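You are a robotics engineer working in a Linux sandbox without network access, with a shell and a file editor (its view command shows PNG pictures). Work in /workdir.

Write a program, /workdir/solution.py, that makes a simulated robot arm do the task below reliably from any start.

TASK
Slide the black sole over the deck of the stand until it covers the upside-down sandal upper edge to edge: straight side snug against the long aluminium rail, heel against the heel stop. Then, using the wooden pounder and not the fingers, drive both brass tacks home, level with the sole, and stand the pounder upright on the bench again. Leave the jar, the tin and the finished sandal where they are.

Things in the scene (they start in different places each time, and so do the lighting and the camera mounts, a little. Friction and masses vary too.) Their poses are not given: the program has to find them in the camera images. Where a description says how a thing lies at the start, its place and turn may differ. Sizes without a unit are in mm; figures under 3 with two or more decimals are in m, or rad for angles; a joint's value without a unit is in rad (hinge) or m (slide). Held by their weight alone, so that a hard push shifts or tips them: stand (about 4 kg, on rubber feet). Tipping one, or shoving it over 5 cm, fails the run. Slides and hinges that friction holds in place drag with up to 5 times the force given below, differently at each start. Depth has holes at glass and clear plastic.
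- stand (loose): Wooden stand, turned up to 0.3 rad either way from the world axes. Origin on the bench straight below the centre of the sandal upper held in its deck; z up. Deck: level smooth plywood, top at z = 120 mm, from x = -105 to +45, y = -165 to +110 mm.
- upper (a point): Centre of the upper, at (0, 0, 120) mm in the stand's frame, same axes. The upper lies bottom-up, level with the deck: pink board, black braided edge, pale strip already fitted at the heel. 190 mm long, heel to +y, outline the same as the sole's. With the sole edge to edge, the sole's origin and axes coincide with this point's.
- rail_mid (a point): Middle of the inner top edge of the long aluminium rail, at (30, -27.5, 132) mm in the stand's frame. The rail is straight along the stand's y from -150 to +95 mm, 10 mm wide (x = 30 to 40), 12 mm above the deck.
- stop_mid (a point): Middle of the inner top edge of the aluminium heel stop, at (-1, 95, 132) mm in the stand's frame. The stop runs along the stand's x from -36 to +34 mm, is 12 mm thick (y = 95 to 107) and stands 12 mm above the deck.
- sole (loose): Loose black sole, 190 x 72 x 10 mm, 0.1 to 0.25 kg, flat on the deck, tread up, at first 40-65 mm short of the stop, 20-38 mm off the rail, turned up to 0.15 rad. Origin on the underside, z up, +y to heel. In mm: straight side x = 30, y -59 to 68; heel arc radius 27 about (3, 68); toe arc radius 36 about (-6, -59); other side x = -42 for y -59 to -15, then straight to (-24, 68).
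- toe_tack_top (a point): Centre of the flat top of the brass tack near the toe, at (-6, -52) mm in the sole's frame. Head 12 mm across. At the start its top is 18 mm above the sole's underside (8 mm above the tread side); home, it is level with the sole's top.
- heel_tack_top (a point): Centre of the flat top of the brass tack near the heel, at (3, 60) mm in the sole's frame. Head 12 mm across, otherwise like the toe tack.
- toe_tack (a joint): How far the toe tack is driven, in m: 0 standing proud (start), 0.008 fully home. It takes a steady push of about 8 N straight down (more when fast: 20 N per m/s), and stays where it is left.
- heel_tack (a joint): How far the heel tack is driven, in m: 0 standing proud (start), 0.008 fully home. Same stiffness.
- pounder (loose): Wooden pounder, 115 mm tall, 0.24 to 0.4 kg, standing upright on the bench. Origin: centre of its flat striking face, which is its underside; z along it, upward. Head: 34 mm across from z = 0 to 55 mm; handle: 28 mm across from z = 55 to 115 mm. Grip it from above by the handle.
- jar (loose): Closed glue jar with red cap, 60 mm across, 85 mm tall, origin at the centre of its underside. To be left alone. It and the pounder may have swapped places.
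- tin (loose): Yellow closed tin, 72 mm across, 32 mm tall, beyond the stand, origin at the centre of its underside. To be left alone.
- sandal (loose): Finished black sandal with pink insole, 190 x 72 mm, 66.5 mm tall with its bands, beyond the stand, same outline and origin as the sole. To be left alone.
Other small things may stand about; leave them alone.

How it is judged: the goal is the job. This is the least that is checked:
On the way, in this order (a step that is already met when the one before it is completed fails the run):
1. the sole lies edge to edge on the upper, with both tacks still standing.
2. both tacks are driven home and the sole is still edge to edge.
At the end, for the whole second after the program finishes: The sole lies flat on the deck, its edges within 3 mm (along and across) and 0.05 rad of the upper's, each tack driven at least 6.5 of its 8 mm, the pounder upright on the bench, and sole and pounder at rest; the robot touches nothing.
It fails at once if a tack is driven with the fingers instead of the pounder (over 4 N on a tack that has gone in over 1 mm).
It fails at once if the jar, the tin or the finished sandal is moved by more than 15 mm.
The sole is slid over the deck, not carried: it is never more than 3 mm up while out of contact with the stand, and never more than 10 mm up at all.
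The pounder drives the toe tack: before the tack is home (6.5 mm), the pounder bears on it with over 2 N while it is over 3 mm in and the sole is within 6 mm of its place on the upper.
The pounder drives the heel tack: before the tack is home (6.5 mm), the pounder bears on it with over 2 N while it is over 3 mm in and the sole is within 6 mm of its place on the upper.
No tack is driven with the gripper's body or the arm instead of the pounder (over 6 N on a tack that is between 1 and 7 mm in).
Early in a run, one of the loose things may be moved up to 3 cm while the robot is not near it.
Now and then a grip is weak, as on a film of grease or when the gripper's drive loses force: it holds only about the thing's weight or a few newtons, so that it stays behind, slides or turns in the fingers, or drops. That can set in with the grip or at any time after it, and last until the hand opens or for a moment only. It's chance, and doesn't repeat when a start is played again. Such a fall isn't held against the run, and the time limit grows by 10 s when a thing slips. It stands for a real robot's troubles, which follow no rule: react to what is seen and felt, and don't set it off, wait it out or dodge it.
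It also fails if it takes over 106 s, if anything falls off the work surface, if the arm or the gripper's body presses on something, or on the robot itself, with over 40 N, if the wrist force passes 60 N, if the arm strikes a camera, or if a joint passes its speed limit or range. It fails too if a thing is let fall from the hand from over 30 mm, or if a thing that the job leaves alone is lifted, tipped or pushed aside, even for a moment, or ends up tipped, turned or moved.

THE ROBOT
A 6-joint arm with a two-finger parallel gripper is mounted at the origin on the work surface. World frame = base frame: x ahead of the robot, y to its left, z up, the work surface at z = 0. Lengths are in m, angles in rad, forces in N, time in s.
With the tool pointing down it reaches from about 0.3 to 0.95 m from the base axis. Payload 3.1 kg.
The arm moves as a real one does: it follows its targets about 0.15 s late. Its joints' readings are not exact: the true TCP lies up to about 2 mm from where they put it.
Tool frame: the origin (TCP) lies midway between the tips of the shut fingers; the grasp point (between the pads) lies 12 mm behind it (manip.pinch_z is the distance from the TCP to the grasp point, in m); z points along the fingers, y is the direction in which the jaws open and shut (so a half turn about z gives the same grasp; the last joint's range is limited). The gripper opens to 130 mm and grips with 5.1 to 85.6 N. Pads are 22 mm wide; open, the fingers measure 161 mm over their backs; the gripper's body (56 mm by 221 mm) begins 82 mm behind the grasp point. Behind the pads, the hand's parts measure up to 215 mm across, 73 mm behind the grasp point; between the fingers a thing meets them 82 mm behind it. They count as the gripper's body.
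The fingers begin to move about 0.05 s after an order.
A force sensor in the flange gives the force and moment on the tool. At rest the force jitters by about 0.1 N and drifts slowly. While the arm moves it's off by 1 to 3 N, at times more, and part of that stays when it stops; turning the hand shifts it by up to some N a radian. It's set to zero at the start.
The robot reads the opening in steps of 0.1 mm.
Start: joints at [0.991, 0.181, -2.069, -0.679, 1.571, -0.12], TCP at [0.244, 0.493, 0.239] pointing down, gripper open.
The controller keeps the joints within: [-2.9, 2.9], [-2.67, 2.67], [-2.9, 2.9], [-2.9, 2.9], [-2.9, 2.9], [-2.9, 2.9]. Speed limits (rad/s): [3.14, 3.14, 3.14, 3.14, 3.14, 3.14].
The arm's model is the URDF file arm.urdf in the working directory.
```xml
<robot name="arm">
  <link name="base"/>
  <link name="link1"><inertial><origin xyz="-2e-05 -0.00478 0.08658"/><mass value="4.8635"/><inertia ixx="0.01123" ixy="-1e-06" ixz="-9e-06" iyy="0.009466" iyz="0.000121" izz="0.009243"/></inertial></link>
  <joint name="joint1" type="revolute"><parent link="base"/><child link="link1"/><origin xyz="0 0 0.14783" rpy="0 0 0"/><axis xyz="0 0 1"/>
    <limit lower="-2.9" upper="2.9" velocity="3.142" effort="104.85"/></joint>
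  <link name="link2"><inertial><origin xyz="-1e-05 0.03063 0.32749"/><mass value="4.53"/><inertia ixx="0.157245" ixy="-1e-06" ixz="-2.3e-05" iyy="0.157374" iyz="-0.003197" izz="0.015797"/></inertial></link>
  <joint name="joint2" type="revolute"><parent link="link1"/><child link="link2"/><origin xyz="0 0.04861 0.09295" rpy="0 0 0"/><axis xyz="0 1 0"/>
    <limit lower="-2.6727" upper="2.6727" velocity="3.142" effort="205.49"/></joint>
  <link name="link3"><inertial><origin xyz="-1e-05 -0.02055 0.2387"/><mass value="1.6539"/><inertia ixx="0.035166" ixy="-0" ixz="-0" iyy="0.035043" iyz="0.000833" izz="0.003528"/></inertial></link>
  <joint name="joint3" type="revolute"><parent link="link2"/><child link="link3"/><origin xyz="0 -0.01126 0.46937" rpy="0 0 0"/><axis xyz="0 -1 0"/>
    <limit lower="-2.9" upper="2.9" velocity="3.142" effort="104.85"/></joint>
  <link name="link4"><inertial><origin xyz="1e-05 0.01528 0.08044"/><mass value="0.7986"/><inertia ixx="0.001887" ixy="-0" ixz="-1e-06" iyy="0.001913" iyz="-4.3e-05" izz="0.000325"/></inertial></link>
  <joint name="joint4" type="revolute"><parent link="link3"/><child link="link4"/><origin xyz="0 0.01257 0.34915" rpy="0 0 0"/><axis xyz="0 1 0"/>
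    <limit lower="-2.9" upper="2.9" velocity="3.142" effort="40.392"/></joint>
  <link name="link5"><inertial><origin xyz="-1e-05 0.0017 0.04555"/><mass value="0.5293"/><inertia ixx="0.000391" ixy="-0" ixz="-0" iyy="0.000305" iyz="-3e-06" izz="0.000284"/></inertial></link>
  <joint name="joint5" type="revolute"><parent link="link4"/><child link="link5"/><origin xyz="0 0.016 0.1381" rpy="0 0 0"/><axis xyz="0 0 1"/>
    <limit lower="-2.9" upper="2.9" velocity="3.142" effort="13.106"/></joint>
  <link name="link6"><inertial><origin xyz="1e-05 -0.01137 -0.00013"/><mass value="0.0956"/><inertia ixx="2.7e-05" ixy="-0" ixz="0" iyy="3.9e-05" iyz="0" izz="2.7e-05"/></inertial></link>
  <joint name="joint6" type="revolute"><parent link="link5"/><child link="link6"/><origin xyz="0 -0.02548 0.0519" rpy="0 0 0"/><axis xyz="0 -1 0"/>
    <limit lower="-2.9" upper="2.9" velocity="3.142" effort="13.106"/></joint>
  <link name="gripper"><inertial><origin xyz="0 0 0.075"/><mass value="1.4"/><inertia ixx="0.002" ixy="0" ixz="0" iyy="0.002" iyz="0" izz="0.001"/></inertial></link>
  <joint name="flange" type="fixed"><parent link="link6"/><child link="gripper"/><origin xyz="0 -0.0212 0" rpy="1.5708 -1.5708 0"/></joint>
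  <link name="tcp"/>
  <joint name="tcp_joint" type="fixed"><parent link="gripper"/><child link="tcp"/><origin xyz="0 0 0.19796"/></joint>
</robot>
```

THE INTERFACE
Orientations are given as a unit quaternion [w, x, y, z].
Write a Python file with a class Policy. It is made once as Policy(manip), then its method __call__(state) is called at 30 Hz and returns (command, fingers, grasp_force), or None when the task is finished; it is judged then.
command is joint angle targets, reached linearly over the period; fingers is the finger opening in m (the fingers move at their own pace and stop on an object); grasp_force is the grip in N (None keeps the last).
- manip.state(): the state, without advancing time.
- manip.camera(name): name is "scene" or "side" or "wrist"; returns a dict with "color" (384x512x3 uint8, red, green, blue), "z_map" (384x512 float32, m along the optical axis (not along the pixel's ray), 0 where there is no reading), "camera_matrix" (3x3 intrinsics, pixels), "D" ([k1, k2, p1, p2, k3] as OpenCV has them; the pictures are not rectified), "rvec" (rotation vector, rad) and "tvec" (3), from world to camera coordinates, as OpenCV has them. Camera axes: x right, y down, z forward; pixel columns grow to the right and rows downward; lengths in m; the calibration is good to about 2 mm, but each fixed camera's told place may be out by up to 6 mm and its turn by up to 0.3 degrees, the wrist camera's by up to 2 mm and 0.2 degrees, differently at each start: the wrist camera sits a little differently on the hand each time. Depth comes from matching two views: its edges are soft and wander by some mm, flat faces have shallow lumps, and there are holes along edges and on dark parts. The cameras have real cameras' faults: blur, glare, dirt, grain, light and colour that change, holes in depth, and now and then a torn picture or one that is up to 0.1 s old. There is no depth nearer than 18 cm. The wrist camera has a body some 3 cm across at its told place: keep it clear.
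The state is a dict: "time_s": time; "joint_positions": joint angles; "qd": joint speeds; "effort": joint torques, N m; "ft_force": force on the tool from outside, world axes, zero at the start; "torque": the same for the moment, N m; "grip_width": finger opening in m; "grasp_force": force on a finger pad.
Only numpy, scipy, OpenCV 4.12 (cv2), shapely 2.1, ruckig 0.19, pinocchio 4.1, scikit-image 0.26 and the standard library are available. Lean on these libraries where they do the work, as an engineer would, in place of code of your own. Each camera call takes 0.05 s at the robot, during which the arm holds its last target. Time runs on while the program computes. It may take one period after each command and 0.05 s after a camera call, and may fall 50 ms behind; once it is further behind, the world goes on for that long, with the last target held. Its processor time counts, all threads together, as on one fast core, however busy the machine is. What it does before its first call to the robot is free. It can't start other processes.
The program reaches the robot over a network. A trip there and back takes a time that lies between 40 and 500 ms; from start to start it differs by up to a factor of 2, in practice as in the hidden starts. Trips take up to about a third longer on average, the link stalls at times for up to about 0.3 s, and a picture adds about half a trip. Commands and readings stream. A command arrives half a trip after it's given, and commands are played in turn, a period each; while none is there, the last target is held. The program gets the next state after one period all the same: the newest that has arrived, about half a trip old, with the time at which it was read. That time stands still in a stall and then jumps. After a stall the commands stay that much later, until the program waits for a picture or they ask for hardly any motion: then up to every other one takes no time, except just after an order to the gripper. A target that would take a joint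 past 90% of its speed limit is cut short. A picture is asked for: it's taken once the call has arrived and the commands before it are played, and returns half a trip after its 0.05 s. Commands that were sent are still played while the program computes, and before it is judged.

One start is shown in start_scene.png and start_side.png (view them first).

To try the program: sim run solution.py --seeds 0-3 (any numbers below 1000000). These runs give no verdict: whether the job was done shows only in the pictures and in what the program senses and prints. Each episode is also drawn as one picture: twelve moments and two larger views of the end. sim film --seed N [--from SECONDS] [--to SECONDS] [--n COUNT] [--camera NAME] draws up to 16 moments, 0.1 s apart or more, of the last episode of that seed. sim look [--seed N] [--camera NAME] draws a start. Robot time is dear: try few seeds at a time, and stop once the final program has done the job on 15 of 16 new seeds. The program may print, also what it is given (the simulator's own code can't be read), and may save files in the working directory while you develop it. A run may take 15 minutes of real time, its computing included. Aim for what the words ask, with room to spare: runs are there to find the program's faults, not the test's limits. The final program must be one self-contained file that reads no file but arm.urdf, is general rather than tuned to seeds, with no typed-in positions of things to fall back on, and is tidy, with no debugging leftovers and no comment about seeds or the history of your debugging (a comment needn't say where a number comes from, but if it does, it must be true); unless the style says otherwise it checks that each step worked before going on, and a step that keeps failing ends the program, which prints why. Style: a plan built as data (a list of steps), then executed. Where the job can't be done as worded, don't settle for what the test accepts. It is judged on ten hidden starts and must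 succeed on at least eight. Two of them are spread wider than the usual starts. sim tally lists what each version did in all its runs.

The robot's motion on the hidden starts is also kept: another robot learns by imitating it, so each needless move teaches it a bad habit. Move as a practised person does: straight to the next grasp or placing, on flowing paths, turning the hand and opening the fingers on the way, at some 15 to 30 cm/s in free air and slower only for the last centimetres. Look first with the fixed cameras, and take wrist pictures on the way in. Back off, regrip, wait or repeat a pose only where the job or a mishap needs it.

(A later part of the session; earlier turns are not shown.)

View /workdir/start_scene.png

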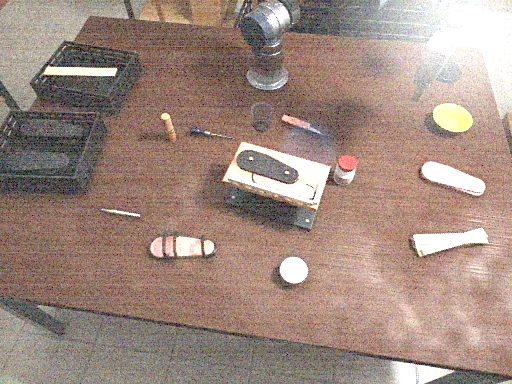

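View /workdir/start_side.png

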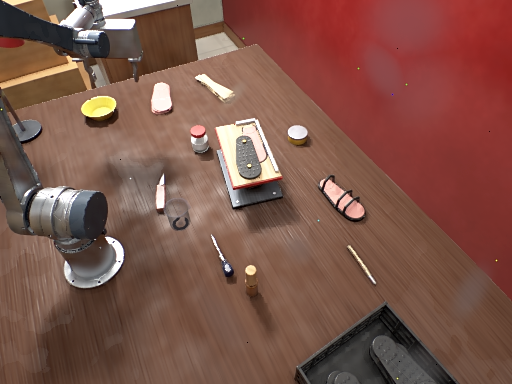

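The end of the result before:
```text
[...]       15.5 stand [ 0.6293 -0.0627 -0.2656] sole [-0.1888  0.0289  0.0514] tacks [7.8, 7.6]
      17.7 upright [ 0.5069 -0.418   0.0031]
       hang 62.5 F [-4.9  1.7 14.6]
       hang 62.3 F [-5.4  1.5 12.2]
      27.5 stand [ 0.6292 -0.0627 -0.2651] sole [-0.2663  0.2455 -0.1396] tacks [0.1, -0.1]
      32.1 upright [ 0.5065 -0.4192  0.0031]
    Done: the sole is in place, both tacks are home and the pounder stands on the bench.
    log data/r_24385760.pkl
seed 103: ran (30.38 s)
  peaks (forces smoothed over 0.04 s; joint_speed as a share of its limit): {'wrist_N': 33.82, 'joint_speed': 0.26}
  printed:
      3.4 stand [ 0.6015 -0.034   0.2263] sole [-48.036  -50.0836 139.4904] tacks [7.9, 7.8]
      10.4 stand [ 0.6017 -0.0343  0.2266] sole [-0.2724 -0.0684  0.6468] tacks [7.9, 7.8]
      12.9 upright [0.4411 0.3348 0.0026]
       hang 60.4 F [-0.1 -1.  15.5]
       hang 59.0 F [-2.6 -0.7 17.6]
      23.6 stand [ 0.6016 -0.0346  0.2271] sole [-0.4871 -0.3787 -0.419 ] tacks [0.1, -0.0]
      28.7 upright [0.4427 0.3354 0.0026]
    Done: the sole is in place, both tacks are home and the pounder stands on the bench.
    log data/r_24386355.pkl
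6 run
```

```bash
cd /workdir; cat > /tmp/t7.py <<'E'
import sys;sys.path.insert(0,'.')
import pickle,numpy as np
np.set_printoptions(precision=1,suppress=True,linewidth=170)
L=pickle.load(open(sys.argv[1],'rb'));a,b,n=map(float,sys.argv[2:5])
for st,t,p,o,step,S in [k for k in L['ticks'] if a<=k[0]['time_s']<=b][::int(n)]:
    c,s=np.cos(S[2]),np.sin(S[2]);R=np.array([[c,-s,0],[s,c,0],[0,0,1]]);O=np.r_[S[:2],0]
    print(f"{st['time_s']:.2f}",(t[:3]-O)@R*1000,(p[:3]-O)@R*1000,np.degrees(p[3:]),st['ft_force']@R,round(st['grip_width']*1000,1),round(st['grasp_force'],1),step[:14])
E
python3 /tmp/t7.py data/r_24385760.pkl 4.5 8.8 2; sim film --seed 100 --from 4.6 --to 8.8 --n 16 --camera wrist; python3 /tmp/t7.py data/r_24386355.pkl 19 22.5 2
```

```text
4.51 [ -63.5 -102.9  141.1] [-54.8 -62.  206.9] [-7.1 -0.1] [-1.1  1.7 -0.4] 103.2 0.0 slide the sole
4.59 [ -63.6 -103.2  135.5] [-57.1 -74.9 188.3] [-4.7 -0.1] [-2.4 -0.5 -1.8] 103.2 0.0 slide the sole
4.66 [ -63.4 -103.   130.6] [-58.9 -85.3 174.3] [-3.  0.] [-2.6  0.8 -1.1] 103.2 0.0 slide the sole
4.72 [ -62.8 -102.6  126.7] [-60.5 -94.2 162.1] [-1.8  0.1] [-2.2 -2.2 -0.8] 103.2 0.0 slide the sole
4.79 [ -61.6 -101.7  124.5] [-61.6 -98.8 152.3] [-0.8  0.1] [-2.7 -0.   0. ] 103.2 0.0 slide the sole
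4.85 [ -59.8 -100.   123.6] [ -62.1 -101.3  145.6] [-0.3  0.1] [-2.5  0.6  1.1] 103.2 0.0 slide the sole
4.92 [-58.  -97.4 123.5] [ -62.3 -102.9  138.6] [0.  0.1] [-2.7  0.7  0.2] 103.2 0.0 slide the sole
4.99 [-56.2 -93.6 123.5] [ -62.3 -103.2  133.4] [0.2 0. ] [-3.4  0.7  0.1] 103.2 0.0 slide the sole
5.05 [-54.7 -89.  123.5] [ -62.1 -103.2  129.7] [0.2 0. ] [-3.2  0.2 -0.1] 103.2 0.0 slide the sole
5.11 [-53.3 -83.9 123.5] [ -61.3 -103.   127.2] [0.2 0. ] [-2.8 -0.4 -0.4] 103.2 0.0 slide the sole
5.18 [-51.9 -78.8 123.5] [ -60.9 -101.3  124.6] [0.1 0.1] [-1.9 -0.   0.8] 103.2 0.0 slide the sole
5.26 [-50.5 -73.6 123.5] [-60.1 -98.2 123. ] [-0.2  0.2] [-3.2 -0.7 -0.5] 103.2 0.0 slide the sole
5.33 [-49.  -68.5 123.5] [-57.9 -94.7 123.1] [-0.6  0.1] [-3.  -0.5  0. ] 103.2 0.0 slide the sole
5.38 [-47.6 -63.3 123.5] [-56.  -91.  123.4] [-1.3  0. ] [-2.8 -1.1 -0.6] 103.2 0.3 slide the sole
5.45 [-46.2 -58.3 123.5] [-53.8 -86.2 123.8] [-1.8 -0.1] [-2.3 -0.4  0.4] 103.2 0.2 slide the sole
5.53 [-45.1 -54.  123.5] [-52.2 -80.5 123.8] [-2.5 -0.1] [-3.2 -0.6 -0.1] 103.2 0.3 slide the sole
5.59 [-44.2 -51.1 123.5] [-50.7 -75.4 123.8] [-3.2 -0.1] [-2.8 -1.3 -0.2] 103.2 0.3 slide the sole
5.65 [-43.8 -49.6 123.5] [-49.4 -70.9 123.8] [-3.8 -0.1] [-3.2 -0.1  0.4] 103.2 0.3 slide the sole
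5.72 [-43.7 -49.3 123.5] [-47.8 -65.1 123.8] [-4.6 -0.1] [-2.6 -0.5  0. ] 103.2 0.3 slide the sole
5.79 [-43.5 -49.2 123.5] [-46.5 -60.3 123.8] [-5.3 -0.1] [-2.6 -0.4  0.3] 103.2 0.3 slide the sole
5.85 [-43.  -49.2 123.5] [-45.6 -56.6 123.7] [-5.7 -0.1] [-2.9  0.1  0.6] 103.2 0.3 slide the sole
5.92 [-42.6 -49.2 123.5] [-44.8 -53.1 123.7] [-6.1 -0.1] [-2.1  0.6 -0.1] 103.2 0.3 slide the sole
5.99 [-42.1 -49.2 123.5] [-44.2 -50.3 123.7] [-6.3 -0.1] [-2.9  0.3  0.6] 103.2 0.3 slide the sole
6.05 [-41.6 -49.2 123.5] [-44.  -48.7 123.6] [-6.4 -0. ] [-3.   0.2  0.9] 105.7 0.0 slide the sole
6.12 [-41.2 -49.2 123.5] [-43.6 -47.4 123.6] [-6.5 -0.1] [-2.8  0.2  0.6] 108.5 0.1 slide the sole
6.17 [-40.7 -49.2 123.5] [-43.3 -47.5 123.6] [-6.6 -0.1] [-3.   0.3  0.4] 108.9 0.0 slide the sole
6.25 [-40.2 -49.2 123.5] [-42.8 -47.6 123.5] [-6.5 -0. ] [-3.2  0.2  0.8] 109.1 0.3 slide the sole
6.33 [-39.8 -49.2 123.5] [-42.4 -47.7 123.5] [-6.3 -0. ] [-3.7  0.3  0.9] 109.1 0.3 slide the sole
6.39 [-39.3 -49.2 123.5] [-41.9 -47.7 123.5] [-6.4 -0. ] [-3.9  0.6  0.6] 109.1 0.3 slide the sole
6.45 [-38.8 -49.2 123.5] [-41.5 -47.7 123.5] [-6.4 -0. ] [-3.8  0.4  0.3] 109.1 0.3 slide the sole
6.52 [-38.4 -49.2 123.5] [-41.  -47.8 123.5] [-6.5 -0. ] [-4.1  0.4  0.9] 109.1 0.3 slide the sole
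6.57 [-37.9 -49.2 123.5] [-40.6 -48.  123.5] [-6.5 -0. ] [-3.9  0.4  1. ] 109.1 0.3 slide the sole
6.64 [-37.4 -49.2 123.5] [-40.  -48.3 123.6] [-6.5 -0. ] [-3.4  0.7  1.2] 109.1 0.3 slide the sole
6.72 [-37.  -49.2 123.5] [-39.6 -48.5 123.5] [-6.6 -0. ] [-4.4  1.   2. ] 109.1 0.9 slide the sole
6.78 [-39.3 -48.9 123.5] [-39.3 -48.5 123.4] [-6.6  0. ] [-6.3  1.2  3.3] 109.1 1.7 slide the sole
6.86 [-39.3 -48.2 123.5] [-39.  -48.5 123.3] [-6.6  0. ] [-8.9  1.7  4.6] 109.1 2.8 slide the sole
6.92 [-39.3 -47.6 123.5] [-38.9 -48.5 123.2] [-6.6  0.1] [-10.9   1.6   6.3] 109.2 3.7 slide the sole
6.98 [-39.3 -46.9 123.5] [-38.7 -48.5 123.2] [-6.6  0.1] [-13.1   1.8   8.1] 109.2 4.8 slide the sole
7.06 [-39.3 -46.2 123.5] [-38.6 -48.5 123.2] [-6.6  0.1] [-13.4   1.6   8.1] 109.2 4.8 slide the sole
7.12 [-39.3 -45.6 123.5] [-38.6 -48.5 123.2] [-6.6  0.1] [-12.7   2.    7.8] 109.2 4.7 slide the sole
7.19 [-39.3 -44.9 123.5] [-38.6 -48.4 123.2] [-6.7  0.1] [-12.5   1.8   7.7] 109.2 4.7 slide the sole
7.26 [-39.3 -44.2 123.5] [-38.6 -48.4 123.2] [-6.7  0.1] [-11.9   0.4   6.7] 109.2 4.2 slide the sole
7.33 [-39.3 -43.6 123.5] [-38.6 -48.3 123.2] [-6.8  0.1] [-10.4  -0.3   5.4] 109.2 3.6 slide the sole
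7.39 [-39.3 -42.9 123.5] [-38.7 -47.9 123.2] [-7.1  0.1] [-8.7  0.2  3.9] 109.1 2.8 slide the sole
7.46 [-39.3 -42.2 123.5] [-38.7 -47.9 123.2] [-7.2  0.1] [-7.2 -0.2  1.8] 109.1 2.0 slide the sole
7.53 [-39.3 -41.6 123.5] [-38.8 -48.  123.1] [-7.1  0.2] [-5.8  0.2  0.3] 109.1 1.3 slide the sole
7.58 [-39.3 -40.9 123.5] [-38.8 -47.9 123.1] [-7.1  0.2] [-5.5 -0.6  0.4] 109.1 1.3 slide the sole
7.64 [-39.3 -40.2 123.5] [-38.8 -47.9 123.1] [-7.1  0.2] [-5.9 -1.7  0.4] 109.1 1.5 slide the sole
7.72 [-39.3 -39.6 123.5] [-38.8 -46.1 123.2] [-7.   0.1] [-5.1 -0.4 -0.5] 109.1 1.2 slide the sole
7.78 [-39.3 -38.9 123.5] [-38.9 -45.  123.2] [-6.9  0.1] [-5.3 -0.9 -0.6] 109.1 1.1 slide the sole
7.85 [-39.3 -38.2 123.5] [-38.9 -43.4 123.3] [-6.9  0.1] [-4.8 -0.5 -0.5] 109.1 0.9 slide the sole
7.92 [-39.3 -37.6 123.5] [-39.  -42.  123.4] [-6.8  0. ] [-4.4 -0.6 -0.4] 109.1 0.8 slide the sole
7.98 [-39.3 -36.9 123.5] [-39.  -41.1 123.4] [-6.8  0. ] [-3.6 -0.5 -0.1] 109.1 0.6 slide the sole
8.05 [-39.3 -36.2 123.5] [-39.1 -40.1 123.4] [-6.7  0. ] [-3.5 -0.2 -0.3] 109.1 0.5 slide the sole
8.12 [-39.3 -35.6 123.5] [-39.2 -39.1 123.4] [-6.7 -0. ] [-3.4 -0.5 -0.8] 109.1 0.4 slide the sole
8.18 [-39.3 -34.9 123.5] [-39.2 -38.6 123.5] [-6.7 -0. ] [-3.4 -1.5 -0.6] 109.1 0.8 slide the sole
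8.25 [-39.3 -34.2 123.5] [-39.2 -38.3 123.5] [-6.7 -0. ] [-3.2 -3.4 -0.7] 109.1 1.6 slide the sole
8.32 [-39.3 -38.1 123.5] [-39.3 -38.1 123.4] [-6.8  0. ] [-3.2 -4.7 -0.8] 109.2 2.2 slide the sole
8.39 [-39.3 -38.1 123.5] [-39.3 -37.9 123.5] [-6.8  0. ] [-3.2 -6.3 -1.3] 109.2 3.0 slide the sole
8.46 [-39.3 -38.1 123.5] [-39.4 -37.7 123.4] [-6.8  0. ] [-3.3 -7.5 -1.2] 109.2 3.5 slide the sole
8.53 [-39.3 -38.1 123.5] [-39.4 -37.5 123.4] [-6.8  0. ] [-3.4 -5.8 -0.9] 109.7 2.7 slide the sole
8.58 [-39.3 -38.1 123.8] [-39.5 -35.7 123.5] [-6.7 -0. ] [-2.9  0.3  0.2] 115.9 0.1 slide the sole
8.66 [-39.3 -38.1 125.4] [-39.6 -34.5 123.5] [-6.5 -0. ] [-3.6  1.1  0.4] 118.5 0.4 slide the sole
8.72 [-39.3 -38.1 129.6] [-39.5 -34.8 123.5] [-6.5 -0. ] [-2.1  0.5  0.1] 118.9 0.0 slide the sole
8.78 [-39.4 -38.  137.3] [-39.5 -35.4 123.5] [-6.5 -0. ] [-3.   0.  -0.2] 119.1 0.0 slide the sole
picture: /workdir/pics/part_1_100.png
19.01 [  2.7  59.9 182.3] [  1.9  60.4 193. ] [21.5  0.1] [-1.3 -0.3  9.8] 27.2 55.0 drive the near
19.07 [  2.7  59.9 181.5] [  1.8  60.4 192.4] [21.5  0.1] [-1.  -1.   9.7] 27.2 55.0 drive the near
19.14 [  2.7  59.9 180.7] [  1.7  60.3 191.8] [21.5  0.2] [-0.5 -1.3  9.6] 27.2 55.0 drive the near
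19.20 [  2.7  59.9 179.9] [  1.6  60.3 191.2] [21.5  0.2] [ 0.1 -0.8  9.8] 27.2 55.0 drive the near
19.26 [  2.7  59.9 179.1] [  1.4  60.3 190.7] [21.5  0.2] [ 0.5 -1.1  9.8] 27.2 55.0 drive the near
19.34 [  2.7  59.9 178.3] [  1.4  60.4 190.4] [21.5  0.2] [ 0.3 -0.5 13.5] 27.2 55.0 drive the near
19.41 [  2.7  59.9 178. ] [  1.5  60.3 190.4] [21.5  0.2] [-0.8 -0.7 16.2] 27.2 55.0 drive the othe
19.48 [  2.7  59.9 178.7] [  1.7  60.4 190.3] [21.5  0.2] [-2.  -0.4 19.9] 27.2 55.0 drive the othe
19.54 [  2.7  59.9 181.5] [  2.   60.5 190.3] [21.5  0.1] [-3.5 -0.5 23.1] 27.2 55.0 drive the othe
19.61 [  2.7  59.9 187.3] [  2.3  60.6 190.3] [21.6  0. ] [-5.2 -0.1 26.7] 27.2 55.0 drive the othe
19.66 [  2.7  59.9 195.7] [  2.4  60.6 190.2] [21.6 -0. ] [-6.6  0.3 29.7] 27.2 55.0 drive the othe
19.73 [  2.7  59.5 205.2] [  2.8  60.6 190.2] [21.6 -0.1] [-6.7  0.4 30.2] 27.2 55.0 drive the othe
19.81 [  2.4  56.6 213.7] [  3.3  60.5 190.1] [21.6 -0.2] [-7.7  0.5 34.3] 27.2 55.0 drive the othe
19.87 [  1.8  49.  219.5] [  2.8  60.8 188.7] [21.6 -0.1] [-1.  -1.4 25.4] 27.6 15.0 drive the othe
19.94 [  0.8  35.8 222.5] [  2.9  60.8 188.6] [21.6 -0.1] [-2.6 -0.1 28.2] 27.6 15.0 drive the othe
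20.01 [ -0.6  18.8 223.3] [  3.   60.8 188.7] [21.6 -0.1] [-3.2 -0.1 27.2] 27.6 15.0 drive the othe
20.07 [ -2.1   0.3 223.4] [  3.   60.8 188.7] [21.6 -0.1] [-3.8 -0.3 25.7] 27.6 15.0 drive the othe
20.12 [ -3.5 -17.9 223.2] [  2.9  60.8 188.8] [21.6 -0.1] [-1.6 -0.7 14.3] 27.6 15.0 drive the othe
20.20 [ -4.8 -33.7 222.2] [  0.7  61.2 189.2] [21.6  0.3] [-0.9 -0.7 -4.4] 27.6 15.0 drive the othe
20.27 [ -5.7 -44.8 219.5] [ -0.4  61.  194.5] [21.5  0.5] [-1.6 -0.8 -5.6] 27.6 15.0 drive the othe
20.32 [ -6.1 -50.3 215. ] [  0.9  60.1 201.2] [21.6  0.3] [ 0.  -0.7 -3. ] 27.6 15.0 drive the othe
20.41 [ -6.2 -51.9 209.9] [  1.9  55.4 210.7] [21.7  0.1] [-0.4  0.3 -2.4] 27.6 15.0 drive the othe
20.48 [ -6.2 -52.1 206. ] [  1.5  45.2 216. ] [21.7  0. ] [-0.6 -0.  -1.7] 27.6 15.0 drive the othe
20.54 [ -6.2 -52.1 204. ] [  0.7  31.2 219.2] [21.6 -0. ] [-0.7 -0.2 -2.5] 27.6 15.0 drive the othe
20.61 [ -6.2 -52.1 203.4] [ -0.6  15.2 221.8] [21.6 -0.1] [-1.3  0.2 -2.1] 27.6 15.0 drive the othe
20.66 [ -6.2 -52.1 203.4] [ -1.4   2.3 222.9] [21.6 -0.2] [-0.6  0.1 -0.9] 27.6 15.0 drive the othe
20.73 [ -6.2 -52.1 202.3] [ -3.2 -17.1 222.9] [21.5 -0.1] [-0.8 -1.1 -2.5] 27.6 15.0 drive the othe
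20.80 [ -6.2 -52.1 201.2] [ -5.7 -33.3 221.3] [21.3  0.1] [-2.4 -6.1 -1.5] 27.6 15.0 drive the othe
20.87 [ -6.2 -52.1 200.2] [ -7.  -42.1 217.7] [21.3  0.2] [-1.3 -2.6 -2.4] 27.6 15.0 drive the othe
20.94 [ -6.2 -52.1 199.1] [ -6.8 -48.3 213.6] [21.3  0.1] [-1.4 -2.  -3.1] 27.6 15.0 drive the othe
21.01 [ -6.2 -52.1 198. ] [ -5.6 -51.2 211. ] [21.4 -0. ] [-0.9 -1.5 -2.2] 27.6 15.0 drive the othe
21.06 [ -6.2 -52.1 197. ] [ -5.5 -51.9 208.6] [21.4 -0.1] [-1.1 -0.7 -2.3] 27.6 15.0 drive the othe
21.14 [ -6.2 -52.1 195.9] [ -6.4 -51.8 205.8] [21.5  0.1] [ 0.  -1.5 -3.5] 27.6 15.0 drive the othe
21.21 [ -6.2 -52.1 194.8] [-10.2 -49.7 203.5] [21.5  0.8] [-1.5 -1.4 -3.8] 27.6 15.0 drive the othe
21.27 [ -6.2 -52.1 193.8] [-13.3 -48.1 201.8] [21.5  1.4] [-1.5 -0.7 -2.8] 27.6 15.0 drive the othe
21.34 [ -6.2 -52.1 192.7] [-14.1 -47.6 201.3] [21.5  1.6] [-0.4 -1.2 -2.7] 27.6 15.0 drive the othe
21.41 [ -6.2 -52.1 191.6] [-14.7 -47.3 200.6] [21.5  1.6] [-1.3 -1.3 -3.5] 27.6 15.0 drive the othe
21.46 [ -6.2 -52.1 190.6] [-14.2 -47.4 200.4] [21.5  1.5] [-0.8 -1.3 -2.8] 27.6 15.0 drive the othe
21.53 [ -6.2 -52.1 189.5] [-13.  -48.1 199.6] [21.5  1.2] [-0.3 -0.9 -2.6] 27.6 15.0 drive the othe
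21.60 [ -6.2 -52.1 188.4] [-12.  -48.6 198.4] [21.5  1. ] [-1.2 -1.2 -2.8] 27.6 15.0 drive the othe
21.68 [ -6.2 -52.1 187.4] [-10.9 -49.3 197.2] [21.5  0.8] [-2.6 -0.3  1.4] 27.6 15.0 drive the othe
21.74 [ -6.2 -52.1 186.4] [ -9.3 -50.1 197. ] [21.5  0.5] [-2.3 -0.3  4.7] 27.6 15.0 drive the othe
21.81 [ -6.2 -52.1 185.5] [ -8.2 -50.5 196.9] [21.5  0.3] [-3.2 -0.1  9.4] 27.6 15.0 drive the othe
21.88 [ -6.2 -52.1 184.7] [ -7.8 -50.6 196.5] [21.5  0.3] [-3.4  0.5  9.5] 27.6 15.0 drive the othe
21.93 [ -6.2 -52.1 183.9] [ -7.9 -50.7 195.8] [21.5  0.3] [-3.1 -0.1  9.3] 27.6 15.0 drive the othe
22.01 [ -6.2 -52.1 183. ] [ -8.1 -50.6 194.7] [21.5  0.3] [-2.3 -0.3  9.5] 27.6 15.0 drive the othe
22.07 [ -6.2 -52.1 182.2] [ -8.2 -50.7 193.8] [21.5  0.3] [-2.2 -0.2  9.4] 27.6 15.0 drive the othe
22.13 [ -6.2 -52.1 181.4] [ -8.2 -50.7 192.8] [21.5  0.3] [-1.7 -0.7  9.8] 27.2 55.0 drive the othe
22.21 [ -6.2 -52.1 180.5] [ -8.4 -50.7 191.7] [21.5  0.4] [-1.2 -0.9  9.5] 27.1 55.0 drive the othe
22.27 [ -6.2 -52.1 179.7] [ -8.6 -50.7 191. ] [21.5  0.4] [-0.4 -1.2 10. ] 27.1 55.0 drive the othe
22.33 [ -6.2 -52.1 178.9] [ -8.9 -50.7 190.5] [21.5  0.5] [ 0.1 -1.4 10.1] 27.1 55.0 drive the othe
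22.41 [ -6.2 -52.1 178.1] [ -9.1 -50.8 189.7] [21.5  0.5] [ 0.4 -1.6 10. ] 27.1 55.0 drive the othe
22.48 [ -6.2 -52.1 177.3] [ -9.  -50.8 189. ] [21.4  0.4] [-0.7 -1.1 13.5] 27.1 55.0 drive the othe
```

View /workdir/pics/part_1_100.png

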